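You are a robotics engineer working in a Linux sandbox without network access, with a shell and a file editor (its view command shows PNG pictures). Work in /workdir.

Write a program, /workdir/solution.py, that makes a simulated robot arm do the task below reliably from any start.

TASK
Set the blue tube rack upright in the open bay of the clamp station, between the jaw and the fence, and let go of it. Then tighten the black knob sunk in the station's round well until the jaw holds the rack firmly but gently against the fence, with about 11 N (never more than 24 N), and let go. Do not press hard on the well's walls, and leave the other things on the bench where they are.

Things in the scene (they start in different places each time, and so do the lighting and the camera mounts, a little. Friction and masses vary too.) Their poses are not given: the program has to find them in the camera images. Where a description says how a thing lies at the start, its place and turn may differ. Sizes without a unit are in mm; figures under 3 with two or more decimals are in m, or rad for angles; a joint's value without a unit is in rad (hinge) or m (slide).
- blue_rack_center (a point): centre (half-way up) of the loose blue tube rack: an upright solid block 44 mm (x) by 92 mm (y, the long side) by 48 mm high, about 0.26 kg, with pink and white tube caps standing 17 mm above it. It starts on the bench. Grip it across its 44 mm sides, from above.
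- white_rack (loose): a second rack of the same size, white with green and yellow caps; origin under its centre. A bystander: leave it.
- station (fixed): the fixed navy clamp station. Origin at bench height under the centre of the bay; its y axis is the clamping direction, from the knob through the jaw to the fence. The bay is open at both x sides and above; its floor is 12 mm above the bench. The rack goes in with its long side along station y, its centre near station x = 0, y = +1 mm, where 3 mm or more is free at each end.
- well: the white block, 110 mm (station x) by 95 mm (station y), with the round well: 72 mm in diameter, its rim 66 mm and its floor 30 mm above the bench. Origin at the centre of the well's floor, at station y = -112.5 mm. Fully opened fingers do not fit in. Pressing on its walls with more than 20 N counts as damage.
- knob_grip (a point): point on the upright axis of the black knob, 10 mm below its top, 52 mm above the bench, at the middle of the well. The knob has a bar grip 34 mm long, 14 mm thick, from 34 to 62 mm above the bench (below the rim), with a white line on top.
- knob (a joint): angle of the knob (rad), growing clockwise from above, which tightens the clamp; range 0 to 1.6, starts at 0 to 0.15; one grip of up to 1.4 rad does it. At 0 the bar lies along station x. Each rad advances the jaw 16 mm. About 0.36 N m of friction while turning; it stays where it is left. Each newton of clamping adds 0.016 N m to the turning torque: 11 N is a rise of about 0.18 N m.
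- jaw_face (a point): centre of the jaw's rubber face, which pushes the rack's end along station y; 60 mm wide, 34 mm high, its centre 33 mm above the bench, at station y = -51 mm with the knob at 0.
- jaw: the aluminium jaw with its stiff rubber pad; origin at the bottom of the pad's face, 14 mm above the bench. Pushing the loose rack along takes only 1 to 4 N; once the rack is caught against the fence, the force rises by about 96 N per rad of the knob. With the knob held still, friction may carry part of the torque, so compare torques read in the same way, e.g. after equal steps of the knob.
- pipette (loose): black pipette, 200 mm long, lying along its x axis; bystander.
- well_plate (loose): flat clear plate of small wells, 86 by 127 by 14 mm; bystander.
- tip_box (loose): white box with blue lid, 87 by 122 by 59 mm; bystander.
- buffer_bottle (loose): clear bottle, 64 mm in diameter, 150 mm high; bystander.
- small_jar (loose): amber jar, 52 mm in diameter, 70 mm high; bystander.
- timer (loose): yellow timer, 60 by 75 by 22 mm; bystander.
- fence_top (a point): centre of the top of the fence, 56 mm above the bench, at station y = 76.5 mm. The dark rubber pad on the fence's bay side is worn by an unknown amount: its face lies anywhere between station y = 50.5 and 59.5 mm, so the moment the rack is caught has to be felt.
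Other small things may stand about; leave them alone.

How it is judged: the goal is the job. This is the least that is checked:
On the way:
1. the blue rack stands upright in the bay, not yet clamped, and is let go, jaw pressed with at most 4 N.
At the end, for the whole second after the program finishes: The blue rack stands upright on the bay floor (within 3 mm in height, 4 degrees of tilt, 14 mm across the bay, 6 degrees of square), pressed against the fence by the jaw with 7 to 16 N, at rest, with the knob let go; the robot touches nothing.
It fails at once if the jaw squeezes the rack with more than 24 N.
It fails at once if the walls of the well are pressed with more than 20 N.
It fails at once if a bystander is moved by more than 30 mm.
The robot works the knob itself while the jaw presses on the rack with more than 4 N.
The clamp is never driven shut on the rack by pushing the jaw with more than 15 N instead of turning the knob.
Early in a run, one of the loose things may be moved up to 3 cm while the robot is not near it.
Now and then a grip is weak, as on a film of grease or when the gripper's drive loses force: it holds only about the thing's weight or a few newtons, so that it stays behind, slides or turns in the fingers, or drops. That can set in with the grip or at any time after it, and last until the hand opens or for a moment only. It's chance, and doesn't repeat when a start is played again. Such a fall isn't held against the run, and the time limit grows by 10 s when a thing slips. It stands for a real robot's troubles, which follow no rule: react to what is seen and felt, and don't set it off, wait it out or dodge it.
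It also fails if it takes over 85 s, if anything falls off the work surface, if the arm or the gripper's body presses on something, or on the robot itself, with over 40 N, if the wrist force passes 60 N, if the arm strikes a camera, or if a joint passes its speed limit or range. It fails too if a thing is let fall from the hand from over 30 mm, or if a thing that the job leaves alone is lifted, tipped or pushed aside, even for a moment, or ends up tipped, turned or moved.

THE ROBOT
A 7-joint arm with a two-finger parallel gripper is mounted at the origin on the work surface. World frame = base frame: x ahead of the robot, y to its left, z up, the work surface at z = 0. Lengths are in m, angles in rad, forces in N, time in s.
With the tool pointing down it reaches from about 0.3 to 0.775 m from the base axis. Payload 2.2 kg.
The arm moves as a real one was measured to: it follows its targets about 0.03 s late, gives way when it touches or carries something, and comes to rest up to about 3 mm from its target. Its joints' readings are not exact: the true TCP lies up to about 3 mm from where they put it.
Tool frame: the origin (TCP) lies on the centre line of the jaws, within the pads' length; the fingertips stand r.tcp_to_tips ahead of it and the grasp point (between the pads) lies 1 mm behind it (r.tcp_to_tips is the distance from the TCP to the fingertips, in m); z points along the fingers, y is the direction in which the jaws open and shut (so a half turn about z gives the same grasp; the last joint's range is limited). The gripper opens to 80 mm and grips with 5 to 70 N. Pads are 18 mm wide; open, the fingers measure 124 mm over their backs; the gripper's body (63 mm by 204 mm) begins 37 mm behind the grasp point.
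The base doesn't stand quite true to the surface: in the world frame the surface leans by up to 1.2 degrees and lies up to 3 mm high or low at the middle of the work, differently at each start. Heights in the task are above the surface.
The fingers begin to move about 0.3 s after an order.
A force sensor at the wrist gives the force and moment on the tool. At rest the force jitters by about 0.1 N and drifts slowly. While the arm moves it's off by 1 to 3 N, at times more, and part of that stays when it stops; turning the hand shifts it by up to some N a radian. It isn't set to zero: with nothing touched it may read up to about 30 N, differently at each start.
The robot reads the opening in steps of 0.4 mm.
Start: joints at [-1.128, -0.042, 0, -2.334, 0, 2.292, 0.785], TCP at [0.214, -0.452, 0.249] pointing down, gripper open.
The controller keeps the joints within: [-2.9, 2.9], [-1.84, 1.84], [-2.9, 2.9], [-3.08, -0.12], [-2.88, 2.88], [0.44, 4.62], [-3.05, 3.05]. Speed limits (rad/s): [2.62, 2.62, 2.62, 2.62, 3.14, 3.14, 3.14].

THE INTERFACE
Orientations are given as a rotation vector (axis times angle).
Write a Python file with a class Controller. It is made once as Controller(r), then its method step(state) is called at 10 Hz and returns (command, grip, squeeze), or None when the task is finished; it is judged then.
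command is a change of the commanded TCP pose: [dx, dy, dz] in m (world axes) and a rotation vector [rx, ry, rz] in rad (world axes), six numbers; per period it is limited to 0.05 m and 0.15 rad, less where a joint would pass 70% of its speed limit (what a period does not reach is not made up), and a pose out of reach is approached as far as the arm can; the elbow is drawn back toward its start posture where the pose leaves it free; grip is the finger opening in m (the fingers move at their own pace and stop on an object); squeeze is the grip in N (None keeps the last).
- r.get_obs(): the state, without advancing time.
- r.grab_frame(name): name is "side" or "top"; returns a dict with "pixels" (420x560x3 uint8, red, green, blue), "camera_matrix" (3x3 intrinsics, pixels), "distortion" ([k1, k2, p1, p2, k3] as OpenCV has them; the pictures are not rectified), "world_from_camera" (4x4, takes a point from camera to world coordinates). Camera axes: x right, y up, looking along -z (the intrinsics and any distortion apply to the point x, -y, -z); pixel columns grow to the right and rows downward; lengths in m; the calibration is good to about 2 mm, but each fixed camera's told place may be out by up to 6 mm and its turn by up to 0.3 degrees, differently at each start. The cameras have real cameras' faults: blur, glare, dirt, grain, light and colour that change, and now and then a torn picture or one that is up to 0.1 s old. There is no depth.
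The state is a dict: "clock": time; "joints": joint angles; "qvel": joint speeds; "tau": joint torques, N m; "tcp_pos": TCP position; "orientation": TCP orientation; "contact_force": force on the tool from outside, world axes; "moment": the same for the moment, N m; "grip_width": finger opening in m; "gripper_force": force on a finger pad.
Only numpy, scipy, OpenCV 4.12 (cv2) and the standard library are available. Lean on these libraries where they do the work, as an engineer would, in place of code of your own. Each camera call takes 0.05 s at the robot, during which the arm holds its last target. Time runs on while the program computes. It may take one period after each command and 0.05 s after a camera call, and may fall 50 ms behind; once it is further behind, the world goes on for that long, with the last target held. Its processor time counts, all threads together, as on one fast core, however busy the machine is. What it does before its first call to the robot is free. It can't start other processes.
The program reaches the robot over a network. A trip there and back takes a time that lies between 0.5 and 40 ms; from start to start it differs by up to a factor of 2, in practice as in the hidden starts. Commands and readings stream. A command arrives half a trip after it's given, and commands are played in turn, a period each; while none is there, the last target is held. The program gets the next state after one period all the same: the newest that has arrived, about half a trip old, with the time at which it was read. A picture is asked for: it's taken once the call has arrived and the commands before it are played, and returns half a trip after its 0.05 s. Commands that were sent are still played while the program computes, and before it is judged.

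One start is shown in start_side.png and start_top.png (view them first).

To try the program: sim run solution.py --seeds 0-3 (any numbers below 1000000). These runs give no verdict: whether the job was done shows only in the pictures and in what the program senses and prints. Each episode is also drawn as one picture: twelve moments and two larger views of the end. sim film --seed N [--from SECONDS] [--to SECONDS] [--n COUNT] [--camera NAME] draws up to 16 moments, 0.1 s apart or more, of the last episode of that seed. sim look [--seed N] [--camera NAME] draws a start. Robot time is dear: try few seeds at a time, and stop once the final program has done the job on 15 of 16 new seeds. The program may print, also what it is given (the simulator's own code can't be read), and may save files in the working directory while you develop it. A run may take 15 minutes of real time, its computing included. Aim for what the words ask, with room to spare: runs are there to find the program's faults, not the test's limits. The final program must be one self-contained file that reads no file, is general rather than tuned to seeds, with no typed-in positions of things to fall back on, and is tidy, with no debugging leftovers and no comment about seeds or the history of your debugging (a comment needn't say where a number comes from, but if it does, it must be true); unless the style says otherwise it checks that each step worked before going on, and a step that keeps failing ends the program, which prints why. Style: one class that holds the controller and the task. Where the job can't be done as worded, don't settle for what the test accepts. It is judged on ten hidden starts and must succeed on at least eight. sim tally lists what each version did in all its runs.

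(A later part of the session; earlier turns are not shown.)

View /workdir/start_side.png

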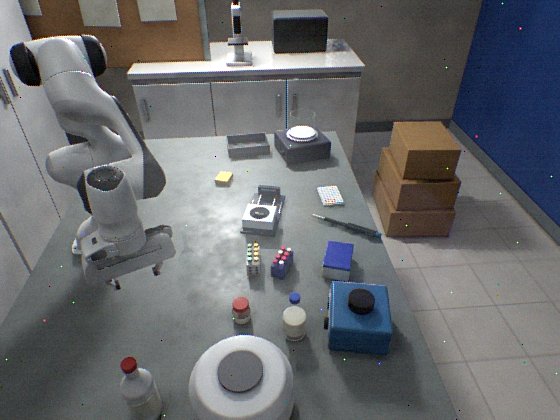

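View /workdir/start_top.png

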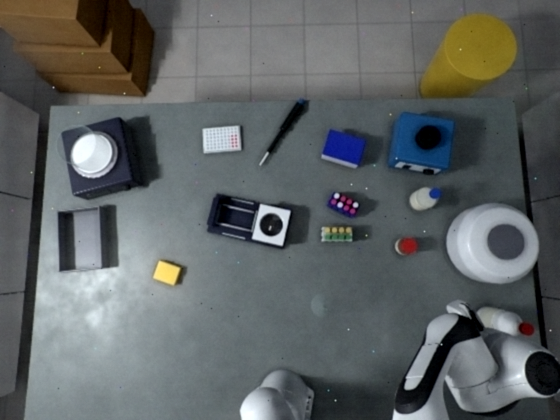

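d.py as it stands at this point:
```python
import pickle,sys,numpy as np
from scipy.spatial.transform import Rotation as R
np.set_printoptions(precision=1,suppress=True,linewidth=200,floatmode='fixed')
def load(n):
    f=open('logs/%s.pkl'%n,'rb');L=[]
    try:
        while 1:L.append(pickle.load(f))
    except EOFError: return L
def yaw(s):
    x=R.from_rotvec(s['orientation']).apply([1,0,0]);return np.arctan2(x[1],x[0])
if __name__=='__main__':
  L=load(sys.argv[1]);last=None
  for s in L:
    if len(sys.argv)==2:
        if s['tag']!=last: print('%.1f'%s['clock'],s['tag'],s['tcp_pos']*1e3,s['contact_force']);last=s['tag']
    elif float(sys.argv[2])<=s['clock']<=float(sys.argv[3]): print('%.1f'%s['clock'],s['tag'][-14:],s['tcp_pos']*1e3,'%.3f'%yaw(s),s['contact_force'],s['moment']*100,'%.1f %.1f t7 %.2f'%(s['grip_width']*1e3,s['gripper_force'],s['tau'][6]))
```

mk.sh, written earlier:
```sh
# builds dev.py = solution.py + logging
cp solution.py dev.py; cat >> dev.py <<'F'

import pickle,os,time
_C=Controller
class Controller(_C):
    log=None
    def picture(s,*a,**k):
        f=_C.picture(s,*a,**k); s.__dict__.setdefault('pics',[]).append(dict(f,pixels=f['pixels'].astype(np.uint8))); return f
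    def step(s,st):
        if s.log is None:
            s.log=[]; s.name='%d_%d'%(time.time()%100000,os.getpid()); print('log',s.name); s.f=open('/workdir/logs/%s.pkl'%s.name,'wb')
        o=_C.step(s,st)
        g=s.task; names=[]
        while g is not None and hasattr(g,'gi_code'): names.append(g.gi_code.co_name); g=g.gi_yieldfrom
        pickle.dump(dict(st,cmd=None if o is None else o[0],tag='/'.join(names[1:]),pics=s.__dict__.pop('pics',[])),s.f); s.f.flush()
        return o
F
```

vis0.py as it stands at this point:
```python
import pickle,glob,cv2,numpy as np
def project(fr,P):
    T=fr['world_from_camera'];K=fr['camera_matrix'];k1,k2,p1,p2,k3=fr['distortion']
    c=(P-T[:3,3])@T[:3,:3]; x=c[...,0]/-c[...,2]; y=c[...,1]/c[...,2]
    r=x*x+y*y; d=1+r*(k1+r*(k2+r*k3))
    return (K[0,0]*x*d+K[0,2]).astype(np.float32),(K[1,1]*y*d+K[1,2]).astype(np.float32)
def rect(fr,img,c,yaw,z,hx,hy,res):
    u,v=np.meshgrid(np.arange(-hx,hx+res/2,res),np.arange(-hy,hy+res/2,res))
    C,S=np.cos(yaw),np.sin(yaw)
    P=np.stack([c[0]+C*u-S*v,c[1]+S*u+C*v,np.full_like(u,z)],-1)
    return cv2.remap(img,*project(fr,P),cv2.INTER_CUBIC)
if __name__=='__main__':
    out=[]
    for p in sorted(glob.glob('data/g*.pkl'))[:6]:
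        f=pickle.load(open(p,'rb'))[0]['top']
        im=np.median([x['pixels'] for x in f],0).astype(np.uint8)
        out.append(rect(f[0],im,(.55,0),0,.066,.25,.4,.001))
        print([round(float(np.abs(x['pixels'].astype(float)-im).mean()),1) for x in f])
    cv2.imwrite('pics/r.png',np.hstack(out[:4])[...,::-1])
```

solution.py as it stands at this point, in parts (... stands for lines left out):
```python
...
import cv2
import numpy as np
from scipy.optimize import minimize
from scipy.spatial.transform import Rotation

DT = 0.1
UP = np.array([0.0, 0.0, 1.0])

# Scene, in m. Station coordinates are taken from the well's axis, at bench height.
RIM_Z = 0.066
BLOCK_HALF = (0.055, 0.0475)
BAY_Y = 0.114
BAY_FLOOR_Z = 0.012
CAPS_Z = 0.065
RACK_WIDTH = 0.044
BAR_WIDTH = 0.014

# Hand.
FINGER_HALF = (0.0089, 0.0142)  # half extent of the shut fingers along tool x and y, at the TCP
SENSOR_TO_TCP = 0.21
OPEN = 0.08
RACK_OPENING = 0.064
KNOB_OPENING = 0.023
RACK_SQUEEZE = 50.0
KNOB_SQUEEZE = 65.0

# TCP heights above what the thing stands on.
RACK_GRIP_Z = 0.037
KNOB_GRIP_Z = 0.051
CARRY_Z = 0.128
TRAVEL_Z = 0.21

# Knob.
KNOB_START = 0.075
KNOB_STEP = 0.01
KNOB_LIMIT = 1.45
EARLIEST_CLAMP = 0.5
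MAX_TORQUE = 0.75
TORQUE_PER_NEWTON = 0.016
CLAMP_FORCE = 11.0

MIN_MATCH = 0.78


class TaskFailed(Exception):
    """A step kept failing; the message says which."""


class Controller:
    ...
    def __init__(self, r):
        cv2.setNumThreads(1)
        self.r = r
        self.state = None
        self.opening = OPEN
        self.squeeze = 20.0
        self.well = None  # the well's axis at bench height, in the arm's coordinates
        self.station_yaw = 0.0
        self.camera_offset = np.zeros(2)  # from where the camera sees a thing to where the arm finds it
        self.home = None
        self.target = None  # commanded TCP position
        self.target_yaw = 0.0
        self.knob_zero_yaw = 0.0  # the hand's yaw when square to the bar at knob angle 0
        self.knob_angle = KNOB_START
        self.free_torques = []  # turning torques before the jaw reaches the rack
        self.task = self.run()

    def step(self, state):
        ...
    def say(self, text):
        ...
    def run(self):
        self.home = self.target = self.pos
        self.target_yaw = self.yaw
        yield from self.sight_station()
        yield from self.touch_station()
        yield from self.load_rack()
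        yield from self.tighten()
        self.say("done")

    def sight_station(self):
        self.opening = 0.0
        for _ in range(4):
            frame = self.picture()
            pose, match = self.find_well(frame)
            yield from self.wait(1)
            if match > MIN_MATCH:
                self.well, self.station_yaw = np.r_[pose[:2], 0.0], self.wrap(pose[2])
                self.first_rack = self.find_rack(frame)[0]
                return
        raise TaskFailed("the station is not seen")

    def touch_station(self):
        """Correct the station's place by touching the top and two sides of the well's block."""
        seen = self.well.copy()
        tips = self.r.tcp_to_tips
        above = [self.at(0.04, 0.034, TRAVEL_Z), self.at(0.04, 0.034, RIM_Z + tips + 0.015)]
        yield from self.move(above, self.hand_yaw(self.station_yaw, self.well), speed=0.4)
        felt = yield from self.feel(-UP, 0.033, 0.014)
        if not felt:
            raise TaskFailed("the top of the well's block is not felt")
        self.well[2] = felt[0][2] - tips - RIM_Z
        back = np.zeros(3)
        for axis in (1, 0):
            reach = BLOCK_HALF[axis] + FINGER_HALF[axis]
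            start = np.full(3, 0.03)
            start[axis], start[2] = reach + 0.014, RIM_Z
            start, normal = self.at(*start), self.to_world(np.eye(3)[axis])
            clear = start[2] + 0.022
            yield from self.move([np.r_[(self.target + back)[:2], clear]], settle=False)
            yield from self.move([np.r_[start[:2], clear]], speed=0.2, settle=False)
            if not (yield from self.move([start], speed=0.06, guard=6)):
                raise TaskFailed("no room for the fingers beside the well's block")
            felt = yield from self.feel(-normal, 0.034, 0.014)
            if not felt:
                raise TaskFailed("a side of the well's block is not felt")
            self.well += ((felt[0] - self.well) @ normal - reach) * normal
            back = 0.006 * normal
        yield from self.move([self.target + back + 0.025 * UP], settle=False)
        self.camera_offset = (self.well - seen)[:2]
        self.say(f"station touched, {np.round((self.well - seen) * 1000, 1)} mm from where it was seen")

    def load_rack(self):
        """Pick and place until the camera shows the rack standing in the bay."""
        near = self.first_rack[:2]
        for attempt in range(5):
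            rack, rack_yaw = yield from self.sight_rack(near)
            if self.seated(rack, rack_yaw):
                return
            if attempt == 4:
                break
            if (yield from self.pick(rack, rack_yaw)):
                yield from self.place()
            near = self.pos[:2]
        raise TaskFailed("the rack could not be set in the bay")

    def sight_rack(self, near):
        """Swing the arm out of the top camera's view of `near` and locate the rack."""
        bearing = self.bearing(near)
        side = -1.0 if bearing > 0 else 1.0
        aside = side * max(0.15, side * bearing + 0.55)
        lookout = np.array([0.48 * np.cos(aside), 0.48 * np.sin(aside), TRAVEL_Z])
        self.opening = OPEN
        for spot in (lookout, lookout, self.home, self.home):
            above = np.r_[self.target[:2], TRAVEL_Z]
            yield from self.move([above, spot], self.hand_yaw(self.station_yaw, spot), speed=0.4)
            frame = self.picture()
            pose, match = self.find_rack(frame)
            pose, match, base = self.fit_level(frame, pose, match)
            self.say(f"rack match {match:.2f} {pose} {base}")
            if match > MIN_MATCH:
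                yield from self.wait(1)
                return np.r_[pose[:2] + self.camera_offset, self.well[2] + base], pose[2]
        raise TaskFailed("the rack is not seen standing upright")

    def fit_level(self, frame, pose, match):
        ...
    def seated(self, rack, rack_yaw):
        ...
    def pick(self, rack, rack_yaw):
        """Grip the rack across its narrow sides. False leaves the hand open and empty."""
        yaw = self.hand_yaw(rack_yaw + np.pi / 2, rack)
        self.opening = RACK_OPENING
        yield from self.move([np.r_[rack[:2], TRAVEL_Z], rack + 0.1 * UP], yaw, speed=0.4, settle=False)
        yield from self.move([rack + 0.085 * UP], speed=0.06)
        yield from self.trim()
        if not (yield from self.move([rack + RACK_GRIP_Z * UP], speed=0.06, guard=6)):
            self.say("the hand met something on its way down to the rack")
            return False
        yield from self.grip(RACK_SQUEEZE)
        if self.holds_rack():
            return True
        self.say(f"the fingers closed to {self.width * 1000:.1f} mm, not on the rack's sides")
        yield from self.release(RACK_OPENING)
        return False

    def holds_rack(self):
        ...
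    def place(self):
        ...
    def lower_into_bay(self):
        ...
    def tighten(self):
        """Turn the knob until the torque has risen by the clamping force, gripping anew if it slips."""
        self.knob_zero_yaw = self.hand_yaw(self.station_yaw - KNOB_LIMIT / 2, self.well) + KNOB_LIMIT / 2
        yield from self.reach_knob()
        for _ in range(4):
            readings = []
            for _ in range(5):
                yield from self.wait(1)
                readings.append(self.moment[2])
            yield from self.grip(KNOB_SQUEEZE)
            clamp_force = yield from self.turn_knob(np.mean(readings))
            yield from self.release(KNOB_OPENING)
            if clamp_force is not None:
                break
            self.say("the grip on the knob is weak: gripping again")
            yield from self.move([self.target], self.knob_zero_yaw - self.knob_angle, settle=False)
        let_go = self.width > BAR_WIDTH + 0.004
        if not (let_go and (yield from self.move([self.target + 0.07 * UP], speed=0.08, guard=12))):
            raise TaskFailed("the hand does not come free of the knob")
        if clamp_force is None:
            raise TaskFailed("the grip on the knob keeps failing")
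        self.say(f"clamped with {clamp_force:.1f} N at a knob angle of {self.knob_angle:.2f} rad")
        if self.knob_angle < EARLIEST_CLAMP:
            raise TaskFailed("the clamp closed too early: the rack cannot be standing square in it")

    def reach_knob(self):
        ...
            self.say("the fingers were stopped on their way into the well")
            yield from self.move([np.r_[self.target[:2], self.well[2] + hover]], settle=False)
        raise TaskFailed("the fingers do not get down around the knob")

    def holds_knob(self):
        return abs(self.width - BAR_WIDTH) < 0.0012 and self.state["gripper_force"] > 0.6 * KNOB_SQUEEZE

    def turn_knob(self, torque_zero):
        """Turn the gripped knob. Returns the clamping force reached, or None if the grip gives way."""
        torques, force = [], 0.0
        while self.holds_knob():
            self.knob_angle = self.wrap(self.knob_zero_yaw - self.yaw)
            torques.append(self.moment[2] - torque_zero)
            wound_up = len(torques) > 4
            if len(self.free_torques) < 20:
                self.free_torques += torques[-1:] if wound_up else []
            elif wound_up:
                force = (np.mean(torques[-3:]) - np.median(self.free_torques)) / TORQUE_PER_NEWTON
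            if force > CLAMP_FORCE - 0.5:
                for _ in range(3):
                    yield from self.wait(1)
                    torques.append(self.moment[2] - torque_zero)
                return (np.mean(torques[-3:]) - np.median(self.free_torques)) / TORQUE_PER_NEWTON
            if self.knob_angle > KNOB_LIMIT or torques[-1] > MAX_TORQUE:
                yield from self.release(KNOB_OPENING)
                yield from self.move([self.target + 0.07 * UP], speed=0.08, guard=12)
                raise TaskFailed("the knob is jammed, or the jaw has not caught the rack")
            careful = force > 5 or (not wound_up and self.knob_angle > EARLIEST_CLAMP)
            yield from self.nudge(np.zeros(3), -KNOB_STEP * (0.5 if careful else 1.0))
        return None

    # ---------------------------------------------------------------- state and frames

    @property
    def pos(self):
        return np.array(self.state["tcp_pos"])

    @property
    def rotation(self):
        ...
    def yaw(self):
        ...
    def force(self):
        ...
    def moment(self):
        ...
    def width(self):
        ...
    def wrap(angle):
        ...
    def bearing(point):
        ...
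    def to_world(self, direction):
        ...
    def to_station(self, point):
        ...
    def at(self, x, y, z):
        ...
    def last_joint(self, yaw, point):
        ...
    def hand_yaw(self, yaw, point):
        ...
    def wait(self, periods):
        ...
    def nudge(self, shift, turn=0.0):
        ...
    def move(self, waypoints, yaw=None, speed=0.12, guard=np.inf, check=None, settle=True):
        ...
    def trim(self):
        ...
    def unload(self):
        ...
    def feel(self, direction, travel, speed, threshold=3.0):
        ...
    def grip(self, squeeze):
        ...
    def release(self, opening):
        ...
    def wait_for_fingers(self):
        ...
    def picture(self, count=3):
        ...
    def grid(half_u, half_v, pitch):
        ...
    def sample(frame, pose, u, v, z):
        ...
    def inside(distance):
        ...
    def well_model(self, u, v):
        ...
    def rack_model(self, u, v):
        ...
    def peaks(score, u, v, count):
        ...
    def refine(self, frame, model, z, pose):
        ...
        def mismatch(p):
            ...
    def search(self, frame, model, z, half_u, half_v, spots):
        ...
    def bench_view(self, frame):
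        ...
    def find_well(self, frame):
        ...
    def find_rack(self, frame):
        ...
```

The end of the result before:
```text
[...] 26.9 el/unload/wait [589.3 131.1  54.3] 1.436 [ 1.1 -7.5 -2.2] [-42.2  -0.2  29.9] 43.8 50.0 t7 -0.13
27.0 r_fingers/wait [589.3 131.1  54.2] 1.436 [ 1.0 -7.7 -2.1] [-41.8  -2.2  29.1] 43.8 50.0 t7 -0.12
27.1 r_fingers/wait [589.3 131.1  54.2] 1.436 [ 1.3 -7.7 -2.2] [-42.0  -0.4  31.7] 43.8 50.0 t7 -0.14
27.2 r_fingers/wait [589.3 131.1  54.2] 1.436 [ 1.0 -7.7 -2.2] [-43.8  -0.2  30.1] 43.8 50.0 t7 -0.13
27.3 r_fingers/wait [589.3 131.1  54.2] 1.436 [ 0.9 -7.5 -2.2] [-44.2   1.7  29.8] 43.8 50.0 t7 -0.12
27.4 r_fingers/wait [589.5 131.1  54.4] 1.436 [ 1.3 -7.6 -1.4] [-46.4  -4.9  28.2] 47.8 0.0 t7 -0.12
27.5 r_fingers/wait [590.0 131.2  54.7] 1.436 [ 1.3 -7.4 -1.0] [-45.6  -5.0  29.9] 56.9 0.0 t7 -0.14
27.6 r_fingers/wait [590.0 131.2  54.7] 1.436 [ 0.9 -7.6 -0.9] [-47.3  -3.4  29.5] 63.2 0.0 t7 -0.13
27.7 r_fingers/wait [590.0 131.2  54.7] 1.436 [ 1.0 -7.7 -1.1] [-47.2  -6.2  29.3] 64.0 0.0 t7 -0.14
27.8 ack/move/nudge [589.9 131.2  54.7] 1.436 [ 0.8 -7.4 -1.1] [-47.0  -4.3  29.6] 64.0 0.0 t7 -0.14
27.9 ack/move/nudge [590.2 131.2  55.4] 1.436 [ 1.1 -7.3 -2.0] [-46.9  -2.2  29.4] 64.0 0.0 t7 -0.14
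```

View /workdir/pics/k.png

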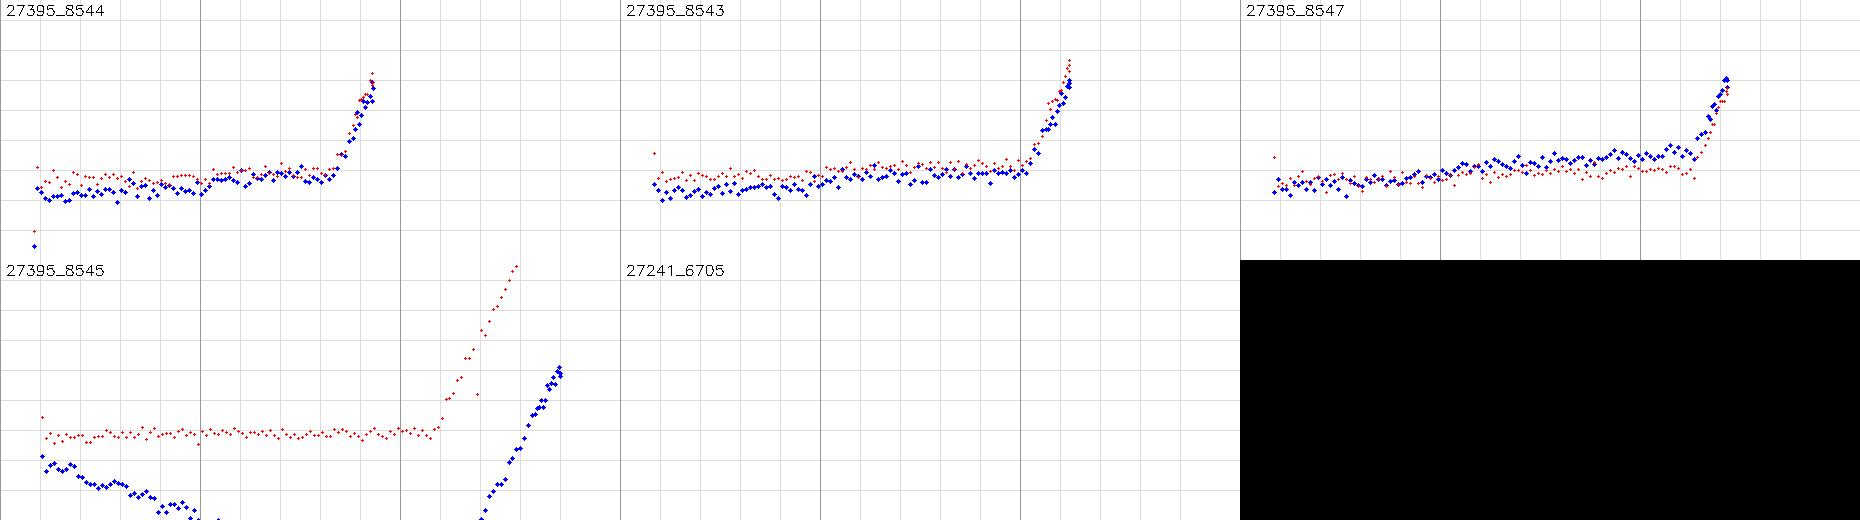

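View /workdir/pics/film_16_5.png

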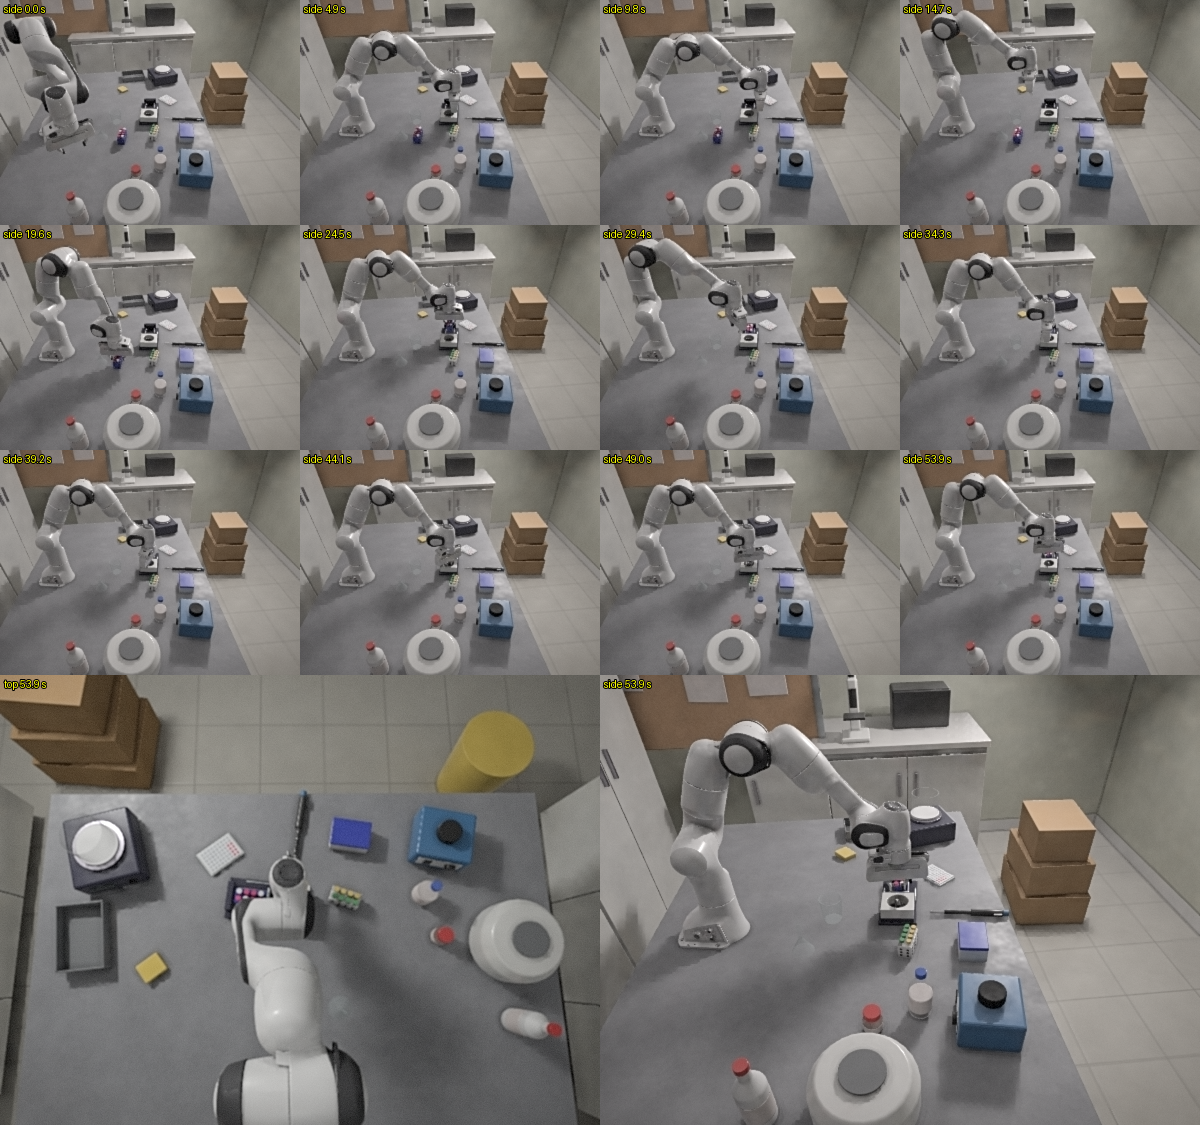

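```bash
cd /workdir; cat > k2.py <<'E'
import sys,numpy as np
from d import *
from scipy.optimize import least_squares
for n in sys.argv[1:]:
    L=load(n);K=[s for s in L if 'turn_knob' in s['tag'] or s['tag']=='tighten/nudge'][4:]
    if len(K)<30: print(n,'-');continue
    i0=[i for i,s in enumerate(L) if s['tag']=='tighten/wait'][0];y0=yaw(L[i0])+.075
    a=np.array([(y0-yaw(s)+np.pi)%(2*np.pi)-np.pi for s in K]);o=n
    for nm,t in(('wrist',np.array([s['moment'][2] for s in K])),('joint',np.array([s['tau'][6] for s in K]))):
        best=None
        for c in np.arange(.5,a[-1]-.03,.002):
          for p in np.arange(.2,min(c,.66),.02):
            A=np.c_[a*0+1,a,a>p,np.maximum(a-c,0)];x=np.linalg.lstsq(A,t,rcond=None)[0];e=np.mean(abs(A@x-t))
            if best is None or e<best[0]: best=(e,c,p,x)
        e,c,p,x=best
        o+=' | %s drift %.3f push %.3f@%.2f catch %.3f slope %.2f err %.4f F=%.1f (by angle %.1f)'%(nm,x[1],x[2],p,c,x[3],e,(x[3]*(a[-1]-c)+x[2])/.016,96*(a[-1]-c)+x[2]/.016)
    print(o)
E
python3 k2.py 27395_8544 27395_8543 27395_8547 27395_8545 27241_6705 27241_6706;  python3 d.py 27395_8545 46.5 51.5;python3 d.py 27395_8543 45.8 48.5
```

```text
27395_8544 | wrist drift 0.033 push 0.012@0.52 catch 0.836 slope 1.43 err 0.0061 F=9.4 (by angle 10.0) | joint drift 0.042 push -0.009@0.32 catch 0.838 slope 1.57 err 0.0059 F=8.7 (by angle 8.5)
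27395_8543 | wrist drift 0.023 push 0.014@0.48 catch 1.016 slope 1.32 err 0.0059 F=9.8 (by angle 11.3) | joint drift 0.012 push 0.010@0.50 catch 1.018 slope 1.55 err 0.0049 F=10.9 (by angle 10.9)
27395_8547 | wrist drift 0.046 push 0.012@0.54 catch 1.134 slope 1.35 err 0.0054 F=8.0 (by angle 8.9) | joint drift 0.009 push 0.009@0.54 catch 1.138 slope 1.64 err 0.0056 F=8.9 (by angle 8.4)
27395_8545 | wrist drift -0.224 push -0.010@0.50 catch 1.090 slope 1.46 err 0.0066 F=27.9 (by angle 29.3) | joint drift -0.002 push 0.005@0.26 catch 1.086 slope 1.41 err 0.0056 F=28.1 (by angle 30.6)
27241_6705 | wrist drift 0.041 push -0.004@0.22 catch 0.760 slope 1.36 err 0.0059 F=6.9 (by angle 7.8) | joint drift -0.009 push 0.012@0.56 catch 0.770 slope 1.90 err 0.0069 F=9.5 (by angle 7.9)
27241_6706 | wrist drift 0.031 push 0.012@0.64 catch 1.070 slope 1.44 err 0.0059 F=7.5 (by angle 7.9) | joint drift 0.007 push 0.011@0.64 catch 1.066 slope 1.40 err 0.0053 F=7.6 (by angle 8.3)
46.6 urn_knob/nudge [573.3  17.9  51.2] -1.238 [ 1.7 -5.6 -1.2] [-5.2 -3.7 23.2] 13.8 64.0 t7 0.52
46.7 urn_knob/nudge [573.3  18.0  51.2] -1.248 [ 1.2 -5.4 -1.5] [-0.4 -1.3 24.9] 13.8 64.3 t7 0.55
46.8 urn_knob/nudge [573.3  18.0  51.2] -1.258 [ 1.5 -5.3 -1.4] [-3.2 -1.9 24.4] 13.8 64.3 t7 0.55
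46.9 urn_knob/nudge [573.3  18.0  51.2] -1.268 [ 1.6 -5.5 -1.6] [-2.9 -3.6 27.4] 13.8 64.3 t7 0.56
47.0 urn_knob/nudge [573.3  18.0  51.2] -1.278 [ 1.8 -5.4 -1.6] [-2.7 -3.8 28.5] 13.8 64.3 t7 0.58
47.1 urn_knob/nudge [573.3  18.0  51.2] -1.288 [ 1.3 -5.6 -1.7] [-3.6 -3.7 30.5] 13.8 64.3 t7 0.59
47.2 urn_knob/nudge [573.3  18.0  51.2] -1.297 [ 1.6 -5.6 -1.5] [-1.9 -3.0 29.7] 13.8 64.3 t7 0.62
47.3 urn_knob/nudge [573.3  18.0  51.2] -1.307 [ 1.4 -5.4 -1.5] [-1.8 -2.6 32.2] 13.8 64.3 t7 0.62
47.4 urn_knob/nudge [573.3  18.0  51.2] -1.317 [ 1.5 -5.4 -1.6] [-1.9 -3.5 32.6] 13.8 64.3 t7 0.63
47.5 urn_knob/nudge [573.3  17.9  51.2] -1.327 [ 1.8 -4.2 -2.2] [34.4 -4.9 28.8] 13.8 64.5 t7 0.56
47.6 urn_knob/nudge [573.3  17.9  51.2] -1.337 [ 1.6 -5.5 -1.1] [-2.1  0.6 34.8] 13.8 64.5 t7 0.67
47.7 urn_knob/nudge [573.3  17.9  51.2] -1.347 [ 1.5 -5.6 -1.6] [-4.4 -0.4 36.3] 13.8 64.5 t7 0.66
47.8 urn_knob/nudge [573.3  17.9  51.2] -1.357 [ 1.6 -5.6 -1.4] [-1.7 -4.1 38.5] 13.8 64.5 t7 0.68
47.9 urn_knob/nudge [573.3  17.9  51.2] -1.366 [ 1.6 -5.3 -1.7] [-0.9 -3.8 39.4] 13.8 64.5 t7 0.70
48.0 urn_knob/nudge [573.3  17.9  51.2] -1.376 [ 1.6 -5.6 -1.5] [-1.8 -4.3 40.6] 13.8 64.5 t7 0.71
48.1 urn_knob/nudge [573.3  17.9  51.2] -1.386 [ 2.0 -5.4 -1.4] [-2.7 -2.9 40.5] 13.8 64.5 t7 0.72
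48.2 urn_knob/nudge [573.3  17.9  51.2] -1.396 [ 1.8 -5.5 -1.4] [-2.6 -3.0 41.3] 13.8 64.6 t7 0.73
48.3 urn_knob/nudge [573.3  17.9  51.2] -1.406 [ 1.9 -5.5 -1.4] [-1.9 -3.7 44.2] 13.8 64.6 t7 0.75
48.4 urn_knob/nudge [573.3  17.9  51.2] -1.416 [ 1.7 -5.9 -1.4] [-1.7 -4.7 44.9] 13.8 64.6 t7 0.76
48.5 urn_knob/nudge [573.3  17.9  51.2] -1.425 [ 1.6 -5.6 -1.6] [-3.2 -3.1 46.4] 13.8 64.6 t7 0.77
48.6 urn_knob/nudge [573.3  18.0  51.2] -1.435 [ 1.7 -5.8 -1.5] [-2.4 -3.0 46.6] 13.8 64.6 t7 0.80
48.7 urn_knob/nudge [573.3  18.0  51.2] -1.445 [ 1.5 -5.7 -1.4] [-0.9 -2.0 48.2] 13.8 64.6 t7 0.80
48.8 urn_knob/nudge [573.3  18.0  51.2] -1.455 [ 2.0 -5.5 -1.6] [-1.3 -2.0 50.5] 13.8 64.6 t7 0.82
48.9 urn_knob/nudge [573.3  18.0  51.2] -1.465 [ 1.6 -5.8 -1.1] [-3.8  2.5 52.1] 13.8 64.8 t7 0.85
49.0 urn_knob/nudge [573.3  18.0  51.2] -1.472 [ 1.5 -5.8 -1.4] [-2.4 -2.3 52.3] 13.8 64.8 t7 0.85
49.1 urn_knob/nudge [573.3  18.0  51.2] -1.477 [ 1.5 -5.3 -1.5] [-2.5 -0.3 53.3] 13.8 64.8 t7 0.86
49.2 urn_knob/nudge [573.3  18.0  51.2] -1.482 [ 1.5 -5.5 -1.1] [-3.7 -1.2 53.3] 13.8 64.8 t7 0.88
49.3 urn_knob/nudge [573.3  18.0  51.2] -1.487 [ 1.6 -5.3 -1.6] [-2.4 -3.7 54.6] 13.8 64.8 t7 0.87
49.4 urn_knob/nudge [573.3  18.0  51.2] -1.492 [ 1.7 -5.5 -1.5] [-2.6 -5.1 53.3] 13.8 64.8 t7 0.87
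49.5 urn_knob/nudge [573.3  18.0  51.2] -1.497 [ 1.8 -5.7 -1.4] [-2.3 -4.7 54.6] 13.8 64.8 t7 0.88
49.6 urn_knob/nudge [573.3  18.0  51.2] -1.502 [ 1.7 -5.7 -1.4] [-1.9 -3.7 57.0] 13.8 64.8 t7 0.90
49.7 urn_knob/nudge [573.3  18.0  51.2] -1.507 [ 1.9 -5.5 -1.9] [-1.5 -4.3 56.4] 13.8 64.8 t7 0.90
49.8 urn_knob/nudge [573.3  18.0  51.2] -1.512 [ 1.4 -5.8 -1.5] [-4.3 -5.8 57.4] 13.8 64.8 t7 0.91
49.9 urn_knob/nudge [573.3  18.0  51.2] -1.517 [ 1.8 -5.9 -1.5] [-5.9 -5.5 58.4] 13.8 64.9 t7 0.91
50.0 urn_knob/nudge [573.3  18.0  51.2] -1.522 [ 1.7 -5.9 -1.5] [-5.2 -6.6 57.2] 13.8 64.9 t7 0.92
50.1 urn_knob/nudge [573.4  18.0  51.2] -1.527 [ 1.7 -5.9 -1.4] [-6.4 -2.9 59.4] 13.8 64.9 t7 0.93
50.2 turn_knob/wait [573.4  18.0  51.2] -1.532 [ 1.4 -5.5 -1.2] [-5.7  2.7 60.0] 13.8 64.9 t7 0.94
50.3 turn_knob/wait [573.4  18.0  51.2] -1.534 [ 1.1 -6.0 -0.4] [-7.4  6.9 59.0] 13.8 64.9 t7 0.94
50.4 turn_knob/wait [573.4  18.0  51.2] -1.534 [ 0.7 -5.9  0.2] [-5.9 15.8 58.5] 13.8 64.9 t7 0.95
50.5 r_fingers/wait [573.4  18.0  51.2] -1.534 [ 0.4 -6.0  0.6] [-7.2 27.0 58.9] 13.8 64.9 t7 0.93
50.6 r_fingers/wait [573.4  18.0  51.2] -1.534 [ 0.0 -5.9  1.2] [-5.4 34.2 59.2] 13.8 64.9 t7 0.93
50.7 r_fingers/wait [573.4  18.0  51.2] -1.534 [-0.3 -5.9  1.8] [-7.3 41.5 59.3] 13.8 64.9 t7 0.93
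50.8 r_fingers/wait [573.4  18.0  51.2] -1.534 [-0.5 -6.0  2.5] [-5.5 48.8 59.9] 13.8 64.9 t7 0.94
50.9 r_fingers/wait [573.5  17.6  51.2] -1.545 [ 1.3 -5.7 -0.8] [-39.3  -2.9 -23.9] 17.8 0.0 t7 -0.05
51.0 r_fingers/wait [573.5  17.9  51.2] -1.543 [ 1.6 -5.3 -0.8] [-36.4  -6.8 -20.6] 22.5 0.0 t7 0.14
51.1 ten/move/nudge [573.5  18.2  51.2] -1.543 [ 1.0 -5.4 -1.2] [-34.6  -6.1 -20.7] 22.9 0.0 t7 0.14
51.2 ten/move/nudge [573.7  18.0  51.3] -1.543 [ 1.4 -5.6 -0.9] [-36.0  -5.5 -21.9] 22.9 0.0 t7 0.14
51.3 ten/move/nudge [574.5  17.9  52.8] -1.543 [ 0.9 -5.4 -1.7] [-37.3  -5.1 -20.8] 22.9 0.0 t7 0.15
51.4 ten/move/nudge [575.4  18.0  57.6] -1.543 [ 1.5 -5.4 -1.7] [-37.7  -5.3 -20.5] 22.9 0.0 t7 0.13
51.5 ten/move/nudge [575.7  18.1  65.2] -1.543 [ 1.2 -5.2 -2.0] [-36.0  -6.8 -18.8] 22.9 0.0 t7 0.13
45.9 urn_knob/nudge [552.3 -26.2  48.8] -1.009 [1.6 0.1 0.6] [70.7 -5.6 47.6] 13.8 64.8 t7 0.58
46.0 urn_knob/nudge [552.3 -26.2  48.8] -1.015 [2.0 0.5 0.1] [69.9 -8.1 47.5] 13.8 64.8 t7 0.61
46.1 urn_knob/nudge [552.3 -26.2  48.8] -1.020 [1.4 0.3 0.2] [71.1 -7.4 48.4] 13.8 64.8 t7 0.60
46.2 urn_knob/nudge [552.3 -26.2  48.8] -1.025 [1.6 0.6 0.1] [72.1 -8.1 49.6] 13.8 64.8 t7 0.61
46.3 urn_knob/nudge [552.3 -26.2  48.8] -1.031 [1.7 0.3 0.1] [71.5 -8.0 48.5] 13.8 64.8 t7 0.62
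46.4 urn_knob/nudge [552.3 -26.2  48.8] -1.036 [1.6 0.7 0.0] [72.2 -8.7 50.6] 13.8 64.8 t7 0.62
46.5 urn_knob/nudge [552.3 -26.2  48.8] -1.041 [ 1.8  0.5 -0.0] [74.8 -9.0 51.5] 13.8 64.8 t7 0.63
46.6 urn_knob/nudge [552.3 -26.2  48.8] -1.046 [ 1.7 -0.0  0.1] [74.4 -8.6 53.6] 13.8 64.8 t7 0.63
46.7 urn_knob/nudge [552.3 -26.2  48.8] -1.051 [ 1.7  0.4 -0.0] [ 75.3 -10.1  52.0] 13.8 64.8 t7 0.65
46.8 urn_knob/nudge [552.3 -26.2  48.8] -1.056 [1.7 0.4 0.3] [ 71.7 -11.8  52.9] 13.8 64.8 t7 0.66
46.9 urn_knob/nudge [552.3 -26.2  48.8] -1.061 [1.6 0.1 0.3] [ 69.6 -10.1  54.7] 13.8 64.8 t7 0.67
47.0 turn_knob/wait [552.3 -26.2  48.8] -1.066 [ 1.8 -0.1 -0.1] [ 67.8 -10.3  55.7] 13.8 64.8 t7 0.66
47.1 turn_knob/wait [552.3 -26.2  48.8] -1.068 [ 1.7 -0.2  0.7] [65.6 -7.6 54.5] 13.8 64.8 t7 0.68
47.2 turn_knob/wait [552.3 -26.2  48.7] -1.068 [ 1.2 -0.1  1.3] [69.0  4.0 55.2] 13.8 64.8 t7 0.67
47.3 r_fingers/wait [552.3 -26.2  48.7] -1.068 [0.5 0.1 2.1] [70.3 13.6 54.2] 13.8 64.8 t7 0.67
47.4 r_fingers/wait [552.3 -26.2  48.7] -1.068 [0.3 0.1 2.7] [70.6 22.9 55.0] 13.8 64.8 t7 0.67
47.5 r_fingers/wait [552.4 -26.2  48.7] -1.068 [0.0 0.1 3.3] [71.2 30.2 53.9] 13.8 64.8 t7 0.67
47.6 r_fingers/wait [552.4 -26.2  48.7] -1.068 [-0.3  0.6  3.2] [71.0 31.8 54.6] 13.8 64.8 t7 0.67
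47.7 r_fingers/wait [552.4 -27.2  48.7] -1.074 [ 2.2 -0.4  0.3] [-2.1 -2.5  0.9] 18.6 0.0 t7 0.03
47.8 r_fingers/wait [552.6 -27.0  48.8] -1.073 [ 2.4 -0.2  0.4] [ 1.0 -2.4  3.5] 22.5 0.0 t7 0.13
47.9 ten/move/nudge [552.6 -26.4  48.8] -1.073 [2.3 0.4 0.0] [ 2.7 -3.4  1.3] 22.9 0.0 t7 0.13
48.0 ten/move/nudge [552.8 -26.6  48.9] -1.073 [ 2.2  0.1 -0.2] [2.0 0.1 0.7] 22.9 0.0 t7 0.14
48.1 ten/move/nudge [553.5 -26.9  50.4] -1.073 [ 2.2  0.0 -0.4] [ 1.0 -2.5  0.3] 22.9 0.0 t7 0.14
48.2 ten/move/nudge [554.3 -26.9  55.5] -1.073 [ 2.5  0.3 -0.4] [ 0.9 -3.8  1.6] 22.9 0.0 t7 0.14
48.3 ten/move/nudge [554.8 -26.7  63.4] -1.073 [2.3 0.2 0.4] [ 1.5 -4.9  1.8] 22.9 0.0 t7 0.14
48.4 ten/move/nudge [554.6 -26.7  71.9] -1.073 [2.2 0.4 0.3] [ 1.4 -3.8  2.3] 22.9 0.0 t7 0.14
48.5 ten/move/nudge [554.4 -26.7  79.7] -1.073 [2.7 0.4 0.3] [ 0.8 -3.8  0.8] 22.9 0.0 t7 0.13
```

```bash
cd /workdir; python3 - <<'E'
s=open('solution.py').read()
a=s.index('    def turn_knob(self');b=s.index('    # ---------------------------------------------------------------- state')
s=s[:a]+'''    def turn_knob(self):
        """Turn the gripped knob. Returns the clamping force reached, or None if the grip gives way."""
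        steps, force = 0, 0.0
        while self.holds_knob():
            self.knob_angle = self.wrap(self.knob_zero_yaw - self.yaw)
            joint_torque = self.state["tau"][6]
            wound_up = steps > 3
            if wound_up:
                self.torque_log.append((self.knob_angle, joint_torque, self.moment[2]))
                force = self.clamp_force()
            if force > CLAMP_FORCE - STOPPING_RISE:
                return force + STOPPING_RISE
            if self.knob_angle > KNOB_LIMIT or joint_torque > MAX_JOINT_TORQUE:
                yield from self.release(KNOB_OPENING)
                yield from self.leave_knob()
                raise TaskFailed("the knob is jammed, or the jaw has not caught the rack")
            careful = force > 5 or (not wound_up and self.knob_angle > EARLIEST_CLAMP)
            yield from self.nudge(np.zeros(3), -KNOB_STEP * (0.5 if careful else 1.0))
            steps += 1
        return None

    def clamp_force(self):
        """The jaw's force, from the rise of two torque readings taken while the knob turns.

        The last joint's torque is compared with the free run at the start. The wrist sensor's
        zero shifts as the hand turns, so it is compared with its own trend a little way back.
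        """
        angle, joint, wrist = np.transpose(self.torque_log)
        earlier = (angle > angle[-1] - 0.6) & (angle < angle[-1] - 0.16)
        if earlier.sum() < 15:
            return 0.0
        trend = np.polyfit(angle[earlier], wrist[earlier], 1)
        by_wrist = np.median(wrist[-3:] - np.polyval(trend, angle[-3:])) / TORQUE_PER_NEWTON
        by_joint = (np.median(joint[-3:]) - np.median(joint[:20])) / TORQUE_PER_NEWTON
        return max((by_wrist + by_joint) / 2, by_wrist - 2, by_joint - 3)

    def leave_knob(self):
        let_go = self.width > BAR_WIDTH + 0.004
        if not (let_go and (yield from self.move([self.target + 0.07 * UP], speed=0.08, guard=12))):
            raise TaskFailed("the hand does not come free of the knob")

'''+s[b:]
s=s.replace('''            readings = []
            for _ in range(5):
                yield from self.wait(1)
                readings.append(self.moment[2])
''','').replace("self.turn_knob(np.mean(readings))","self.turn_knob()")
s=s.replace('''        let_go = self.width > BAR_WIDTH + 0.004
        if not (let_go and (yield from self.move([self.target + 0.07 * UP], speed=0.08, guard=12))):
            raise TaskFailed("the hand does not come free of the knob")
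        if clamp_force is None:''','''        yield from self.leave_knob()
        if clamp_force is None:''')
s=s.replace("MAX_TORQUE = 0.75","MAX_JOINT_TORQUE = 0.8").replace("CLAMP_FORCE = 11.0\n","CLAMP_FORCE = 11.0\nSTOPPING_RISE = 1.0  # force still gained between a reading and the knob's standstill\n")
s=s.replace("self.free_torques = []  # turning torques before the jaw reaches the rack","self.torque_log = []  # (knob angle, last joint's torque, wrist moment) while the knob turns")
s=s.replace("BAY_Y = 0.114","BAY_Y = 0.1135")
open('solution.py','w').write(s)
E
cat > rp.py <<'E'
# replay the estimator on logged turns; view the logged rack pictures
import sys,cv2,numpy as np
from d import *
from solution import *
ims=[]
for n in sys.argv[1:]:
    L=load(n);K=[s for s in L if 'turn_knob' in s['tag'] or s['tag']=='tighten/nudge']
    c=Controller(None);y0=yaw(K[0])+.075;F=[]
    for s in K[4:]:
        c.torque_log.append((c.wrap(y0-yaw(s)),s['tau'][6],s['moment'][2]));F.append(c.clamp_force())
    F=np.array(F);a=np.array(c.torque_log)[:,0];i=np.argmax(F>10) if F.max()>10 else -1
    print(n,'stop at %.3f F %.1f; before: %.1f..%.1f'%(a[i],F[i],F[a<a[i]-.13].min(),F[a<a[i]-.13].max()))
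    row=[]
    for s in L:
        for f in s['pics']:
            f=dict(f,pixels=f['pixels'].astype(np.float32));p,m=c.find_rack(f)
            im=c.sample(f,p,*c.grid(.07,.07,.0005),.065).clip(0,255).astype(np.uint8).copy();cv2.putText(im,'%.2f'%m,(5,20),0,.6,(255,255,0));row.append(im)
    ims.append(np.vstack(row[:3]))
cv2.imwrite('pics/r.png',np.hstack(ims)[...,::-1])
E
python3 rp.py 27395_8544 27395_8543 27395_8547 27395_8545 27241_6705 27241_6706
```

View /workdir/pics/r.png

```text
27395_8544 stop at 0.931 F 8.9; before: -0.7..0.8
27395_8543 stop at 1.122 F 10.1; before: -0.7..1.0
27395_8547 stop at 1.218 F 8.3; before: -0.5..1.1
27395_8545 stop at 1.211 F 10.6; before: -0.5..0.6
27241_6705 stop at 0.841 F 6.5; before: -0.5..1.2
27241_6706 stop at 1.147 F 6.3; before: -0.3..1.1
```

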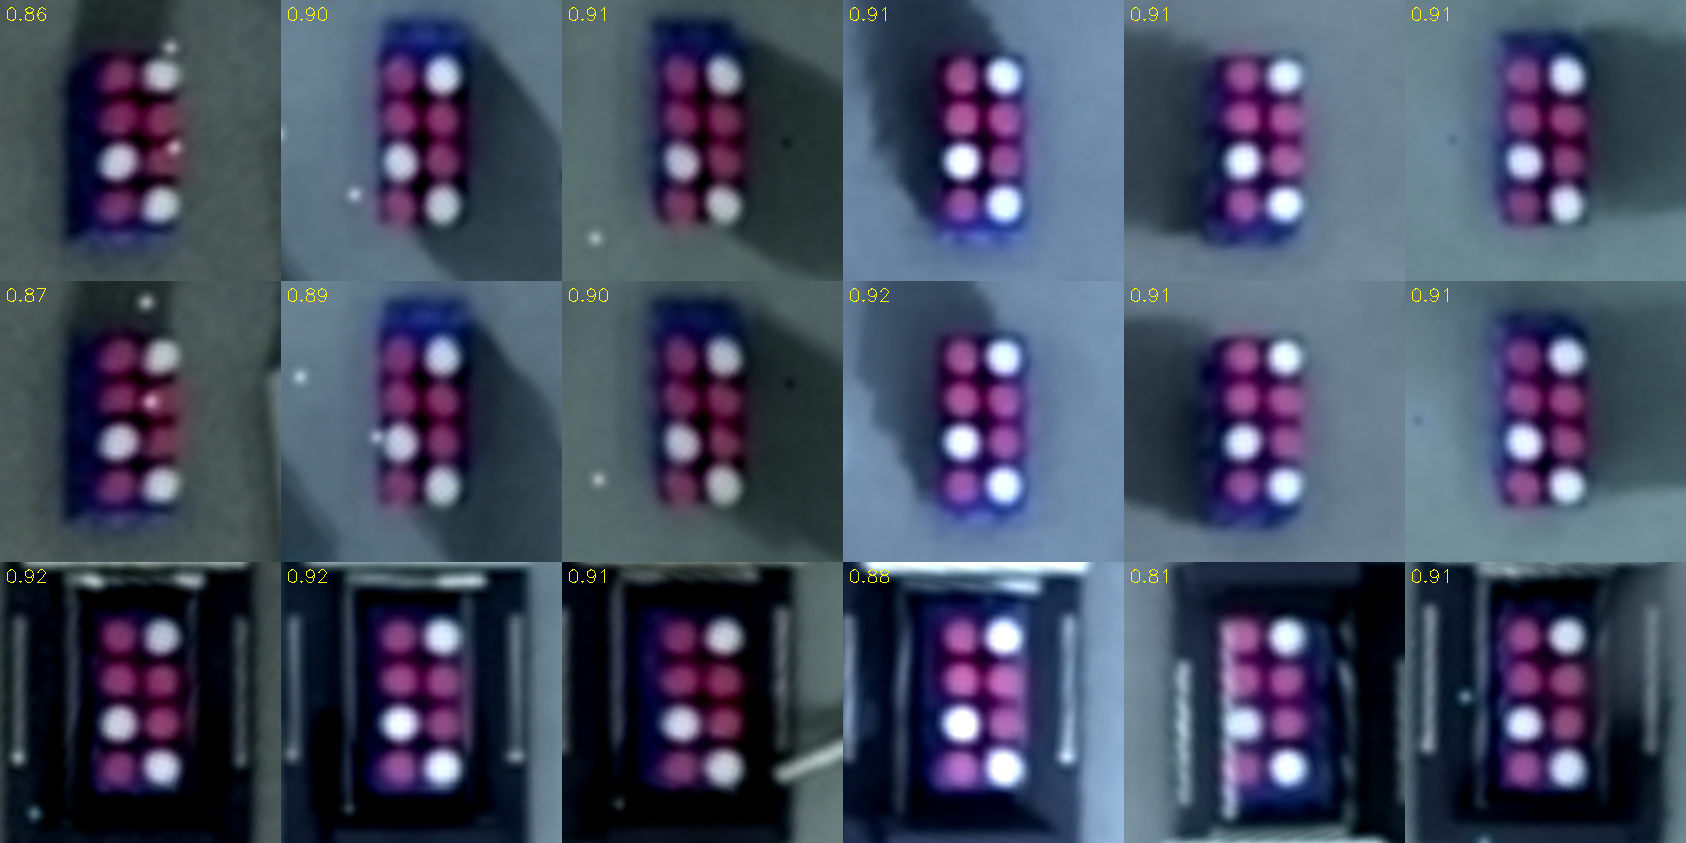

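```bash
cd /workdir; python3 - <<'E'
s=open('solution.py').read()
s=s.replace("MIN_MATCH = 0.78","MIN_MATCH = 0.72")
s=s.replace('''        yield from self.sight_station()
        yield from self.touch_station()
        yield from self.load_rack()
''','''        frame = yield from self.sight_station()
        rack_guess = self.find_rack(frame)[0][:2]
        yield from self.touch_station(self.free_side(frame))
        yield from self.load_rack(rack_guess)
''')
s=s.replace('''                self.first_rack = self.find_rack(frame)[0]
                return
''','''                return frame
''')
s=s.replace('''    def touch_station(self):''','''    def free_side(self, frame):
        """The side of the well's block along station x (+1 or -1) with no coloured thing next to it."""
        u, v = self.grid(0.025, 0.035, 0.004)
        bench = np.median(frame["pixels"][::4, ::4], axis=(0, 1))
        colour = {}
        for side in (1, -1):
            centre = np.r_[self.at(side * 0.085, 0.03, 0)[:2], self.station_yaw]
            patch = self.sample(frame, centre, u, v, RIM_Z) / bench
            colour[side] = np.mean(np.ptp(patch, axis=2) > 0.5)
        return 1 if colour[1] < colour[-1] + 0.03 else -1

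    def touch_station(self, side):''')
s=s.replace('''        above = [self.at(0.04, 0.034, TRAVEL_Z), self.at(0.04, 0.034, RIM_Z + tips + 0.015)]''','''        above = [self.at(side * 0.04, 0.034, z) for z in (TRAVEL_Z, RIM_Z + tips + 0.015)]''')
s=s.replace('''            start, normal = self.at(*start), self.to_world(np.eye(3)[axis])''','''            start, normal = self.at(*start * mirror), self.to_world(np.eye(3)[axis] * mirror)''')
s=s.replace("        back = np.zeros(3)\n","        mirror, back = np.array([side, 1, 1]), np.zeros(3)\n")
s=s.replace('''    def load_rack(self):''','''    def load_rack(self, near):''').replace("        near = self.first_rack[:2]\n","")
s=s.replace("        self.opening = OPEN\n        for spot","        self.opening = RACK_OPENING\n        for spot").replace("OPEN = 0.08\n","").replace("self.opening = OPEN","self.opening = 0.0").replace('''    def sight_station(self):
        self.opening = 0.0
''','''    def sight_station(self):
''')
s=s.replace("< 2.1]","< 2.0]")
open('solution.py','w').write(s)
E
sh mk.sh; sim run dev.py --seeds 5-12
```

```text
seed 5: ran (51.05 s, 0.94 s of it while the program computed)
  peaks (forces smoothed over 0.04 s; joint_speed as a share of its limit): {'wrist_N': 6.26, 'joint_speed': 0.52}
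  printed:
    log 27590_12458
    [ 12.7 s] station touched, [ 0.9  2.9 -0.1] mm from where it was seen
    [ 14.4 s] rack match 0.92 [ 0.36701742 -0.14025924  6.11080962] 0.0
    [ 15.0 s] rack at x -182.9 mm, y -295.0 mm, -2.2 deg from the bay
    [ 27.2 s] contact 5.2 mm above the expected floor [ 0.09556628  0.23005857 -0.00294737]
    [ 27.2 s] rack set down in the bay
    [ 30.2 s] rack match 0.89 [0.58926269 0.12522068 6.1482307 ] 0.012
    [ 30.7 s] rack at x 1.7 mm, y -2.1 mm, -0.0 deg from the bay
    [ 49.7 s] clamped with 11.3 N at a knob angle of 1.20 rad
    [ 49.7 s] done
seed 6: ran (49.74 s, 0.82 s of it while the program computed)
  peaks (forces smoothed over 0.04 s; joint_speed as a share of its limit): {'wrist_N': 7.03, 'joint_speed': 0.43}
  printed:
    log 27591_12455
    [ 12.3 s] station touched, [2.2 3.5 4.1] mm from where it was seen
    [ 13.6 s] rack match 0.91 [ 0.43448465 -0.14182497  5.85385451] 0.0
    [ 14.2 s] rack at x 24.7 mm, y -330.7 mm, -20.5 deg from the bay
    [ 26.3 s] contact 1.8 mm above the expected floor [0.19539735 0.26246619 0.05134746]
    [ 26.3 s] rack set down in the bay
    [ 29.3 s] rack match 0.92 [ 0.43528613  0.19228615 -0.07224256] 0.012
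    [ 29.8 s] rack at x 1.5 mm, y 2.6 mm, -0.0 deg from the bay
    [ 48.4 s] clamped with 11.0 N at a knob angle of 1.16 rad
    [ 48.4 s] done
seed 7: ran (48.53 s, 0.85 s of it while the program computed)
  peaks (forces smoothed over 0.04 s; joint_speed as a share of its limit): {'wrist_N': 6.96, 'joint_speed': 0.49}
  printed:
    log 27591_12461
    [ 12.6 s] station touched, [1.8 3.9 3.4] mm from where it was seen
    [ 14.3 s] rack match 0.90 [ 0.64487361 -0.16869259  4.03940055] 0.0
    [ 14.7 s] rack at x 131.5 mm, y -352.5 mm, 60.7 deg from the bay
    [ 26.5 s] contact 6.3 mm above the expected floor [ 0.24929527 -0.1847513   0.03524708]
    [ 26.5 s] rack set down in the bay
    [ 29.6 s] rack match 0.91 [0.57316511 0.20201376 6.12148836] 0.012
    [ 30.1 s] rack at x 1.0 mm, y 1.8 mm, 0.0 deg from the bay
    [ 47.2 s] clamped with 11.4 N at a knob angle of 1.01 rad
    [ 47.2 s] done
seed 8: ran (50.85 s, 0.95 s of it while the program computed)
  peaks (forces smoothed over 0.04 s; joint_speed as a share of its limit): {'wrist_N': 6.76, 'joint_speed': 0.39}
  printed:
    log 27591_12459
    [ 12.8 s] station touched, [-1.8  5.5 -0.4] mm from where it was seen
    [ 14.3 s] rack match 0.91 [ 0.45528433 -0.22325297  1.44537606] 0.0
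    [ 14.8 s] rack at x -101.1 mm, y -406.8 mm, 72.9 deg from the bay
    [ 26.8 s] contact -0.3 mm above the expected floor [0.10020716 0.3622562  0.00337286]
    [ 26.8 s] rack set down in the bay
    [ 29.9 s] rack match 0.91 [0.48627818 0.19958652 3.30656262] 0.012
    [ 30.4 s] rack at x 1.9 mm, y 4.5 mm, -0.4 deg from the bay
    [ 49.5 s] clamped with 11.8 N at a knob angle of 1.21 rad
    [ 49.5 s] done
seed 9: ran (53.07 s, 1.09 s of it while the program computed)
  peaks (forces smoothed over 0.04 s; joint_speed as a share of its limit): {'wrist_N': 5.64, 'joint_speed': 0.63}
  printed:
    log 27655_14234
    [ 13.9 s] station touched, [-5.4  0.7 -2.2] mm from where it was seen
    [ 15.8 s] rack match 0.89 [ 0.44644564 -0.24089105  0.72254948] 0.0
    [ 16.3 s] rack at x -228.8 mm, y -293.3 mm, 31.8 deg from the bay
    [ 28.2 s] contact -3.8 mm above the expected floor [-0.08407681  0.21385771 -0.00811507]
    [ 28.2 s] rack set down in the bay
    [ 31.4 s] rack match 0.83 [0.6256004  0.08779289 3.30506069] 0.012
    [ 31.9 s] rack at x 2.6 mm, y 0.9 mm, -0.2 deg from the bay
    [ 51.7 s] clamped with 11.0 N at a knob angle of 1.26 rad
    [ 51.7 s] done
seed 10: ran (50.47 s, 0.97 s of it while the program computed)
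  peaks (forces smoothed over 0.04 s; joint_speed as a share of its limit): {'wrist_N': 6.99, 'joint_speed': 0.46}
  printed:
    log 27657_14237
    [ 13.0 s] station touched, [-0.2  3.1  1.8] mm from where it was seen
    [ 14.7 s] rack match 0.91 [ 0.61056804 -0.20851348  0.67363579] 0.0
    [ 15.2 s] rack at x 113.3 mm, y -355.5 mm, 50.9 deg from the bay
    [ 27.1 s] contact 4.2 mm above the expected floor [0.32238721 0.16078177 0.0687359 ]
    [ 27.1 s] rack set down in the bay
    [ 30.1 s] rack match 0.92 [0.57853057 0.16496687 2.92014128] 0.012
    [ 30.6 s] rack at x 2.5 mm, y 2.6 mm, -0.4 deg from the bay
    [ 49.1 s] clamped with 11.2 N at a knob angle of 1.15 rad
    [ 49.1 s] done
seed 11: ran (48.08 s, 0.85 s of it while the program computed)
  peaks (forces smoothed over 0.04 s; joint_speed as a share of its limit): {'wrist_N': 6.59, 'joint_speed': 0.46}
  printed:
    log 27658_14240
    [ 12.6 s] station touched, [ 6.6  3.2 -4.3] mm from where it was seen
    [ 14.2 s] rack match 0.78 [ 0.5225069  -0.10254786  5.16922341] 0.0
    [ 14.8 s] rack at x 118.3 mm, y -287.3 mm, -47.9 deg from the bay
    [ 26.4 s] contact -1.6 mm above the expected floor [-0.16628494  0.08643528 -0.04385477]
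    [ 26.4 s] rack set down in the bay
    [ 29.4 s] rack match 0.81 [0.48869065 0.20748134 5.99697756] 0.012
    [ 30.0 s] rack at x 0.5 mm, y 1.4 mm, -0.4 deg from the bay
    [ 46.8 s] clamped with 12.2 N at a knob angle of 0.83 rad
    [ 46.8 s] done
seed 12: ran (60.11 s, 1.07 s of it while the program computed)
  peaks (forces smoothed over 0.04 s; joint_speed as a share of its limit): {'wrist_N': 6.5, 'joint_speed': 0.44}
  printed:
    log 27664_14551
    [ 13.7 s] station touched, [-1.9 -0.4 -0.7] mm from where it was seen
    [ 15.5 s] rack match 0.90 [ 0.6851657  -0.07035961  1.32469227] 0.0
    [ 16.1 s] rack at x 200.8 mm, y -297.8 mm, 86.8 deg from the bay
    [ 22.2 s] the rack slipped out of the fingers
    [ 25.5 s] rack match 0.89 [ 0.67487873 -0.06865195  1.29871067] 0.0
    [ 26.1 s] rack at x 190.3 mm, y -298.1 mm, 85.3 deg from the bay
    [ 38.2 s] contact -3.9 mm above the expected floor [-0.44518253 -0.04513081 -0.09071964]
    [ 38.2 s] rack set down in the bay
    [ 41.5 s] rack match 0.91 [0.54555464 0.2632124  2.94992414] 0.012
    [ 41.9 s] rack at x 0.6 mm, y 3.3 mm, -0.1 deg from the bay
    [ 58.8 s] clamped with 11.5 N at a knob angle of 0.99 rad
    [ 58.8 s] done
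seed 5 drawn, picture: /workdir/pics/film_24_5.png
seed 6 drawn, picture: /workdir/pics/film_24_6.png
seed 7 drawn, picture: /workdir/pics/film_24_7.png
seed 8 drawn, picture: /workdir/pics/film_24_8.png
seed 9 drawn, picture: /workdir/pics/film_24_9.png
seed 10 drawn, picture: /workdir/pics/film_24_10.png
seed 11 drawn, picture: /workdir/pics/film_24_11.png
seed 12 drawn, picture: /workdir/pics/film_24_12.png
8 run
```

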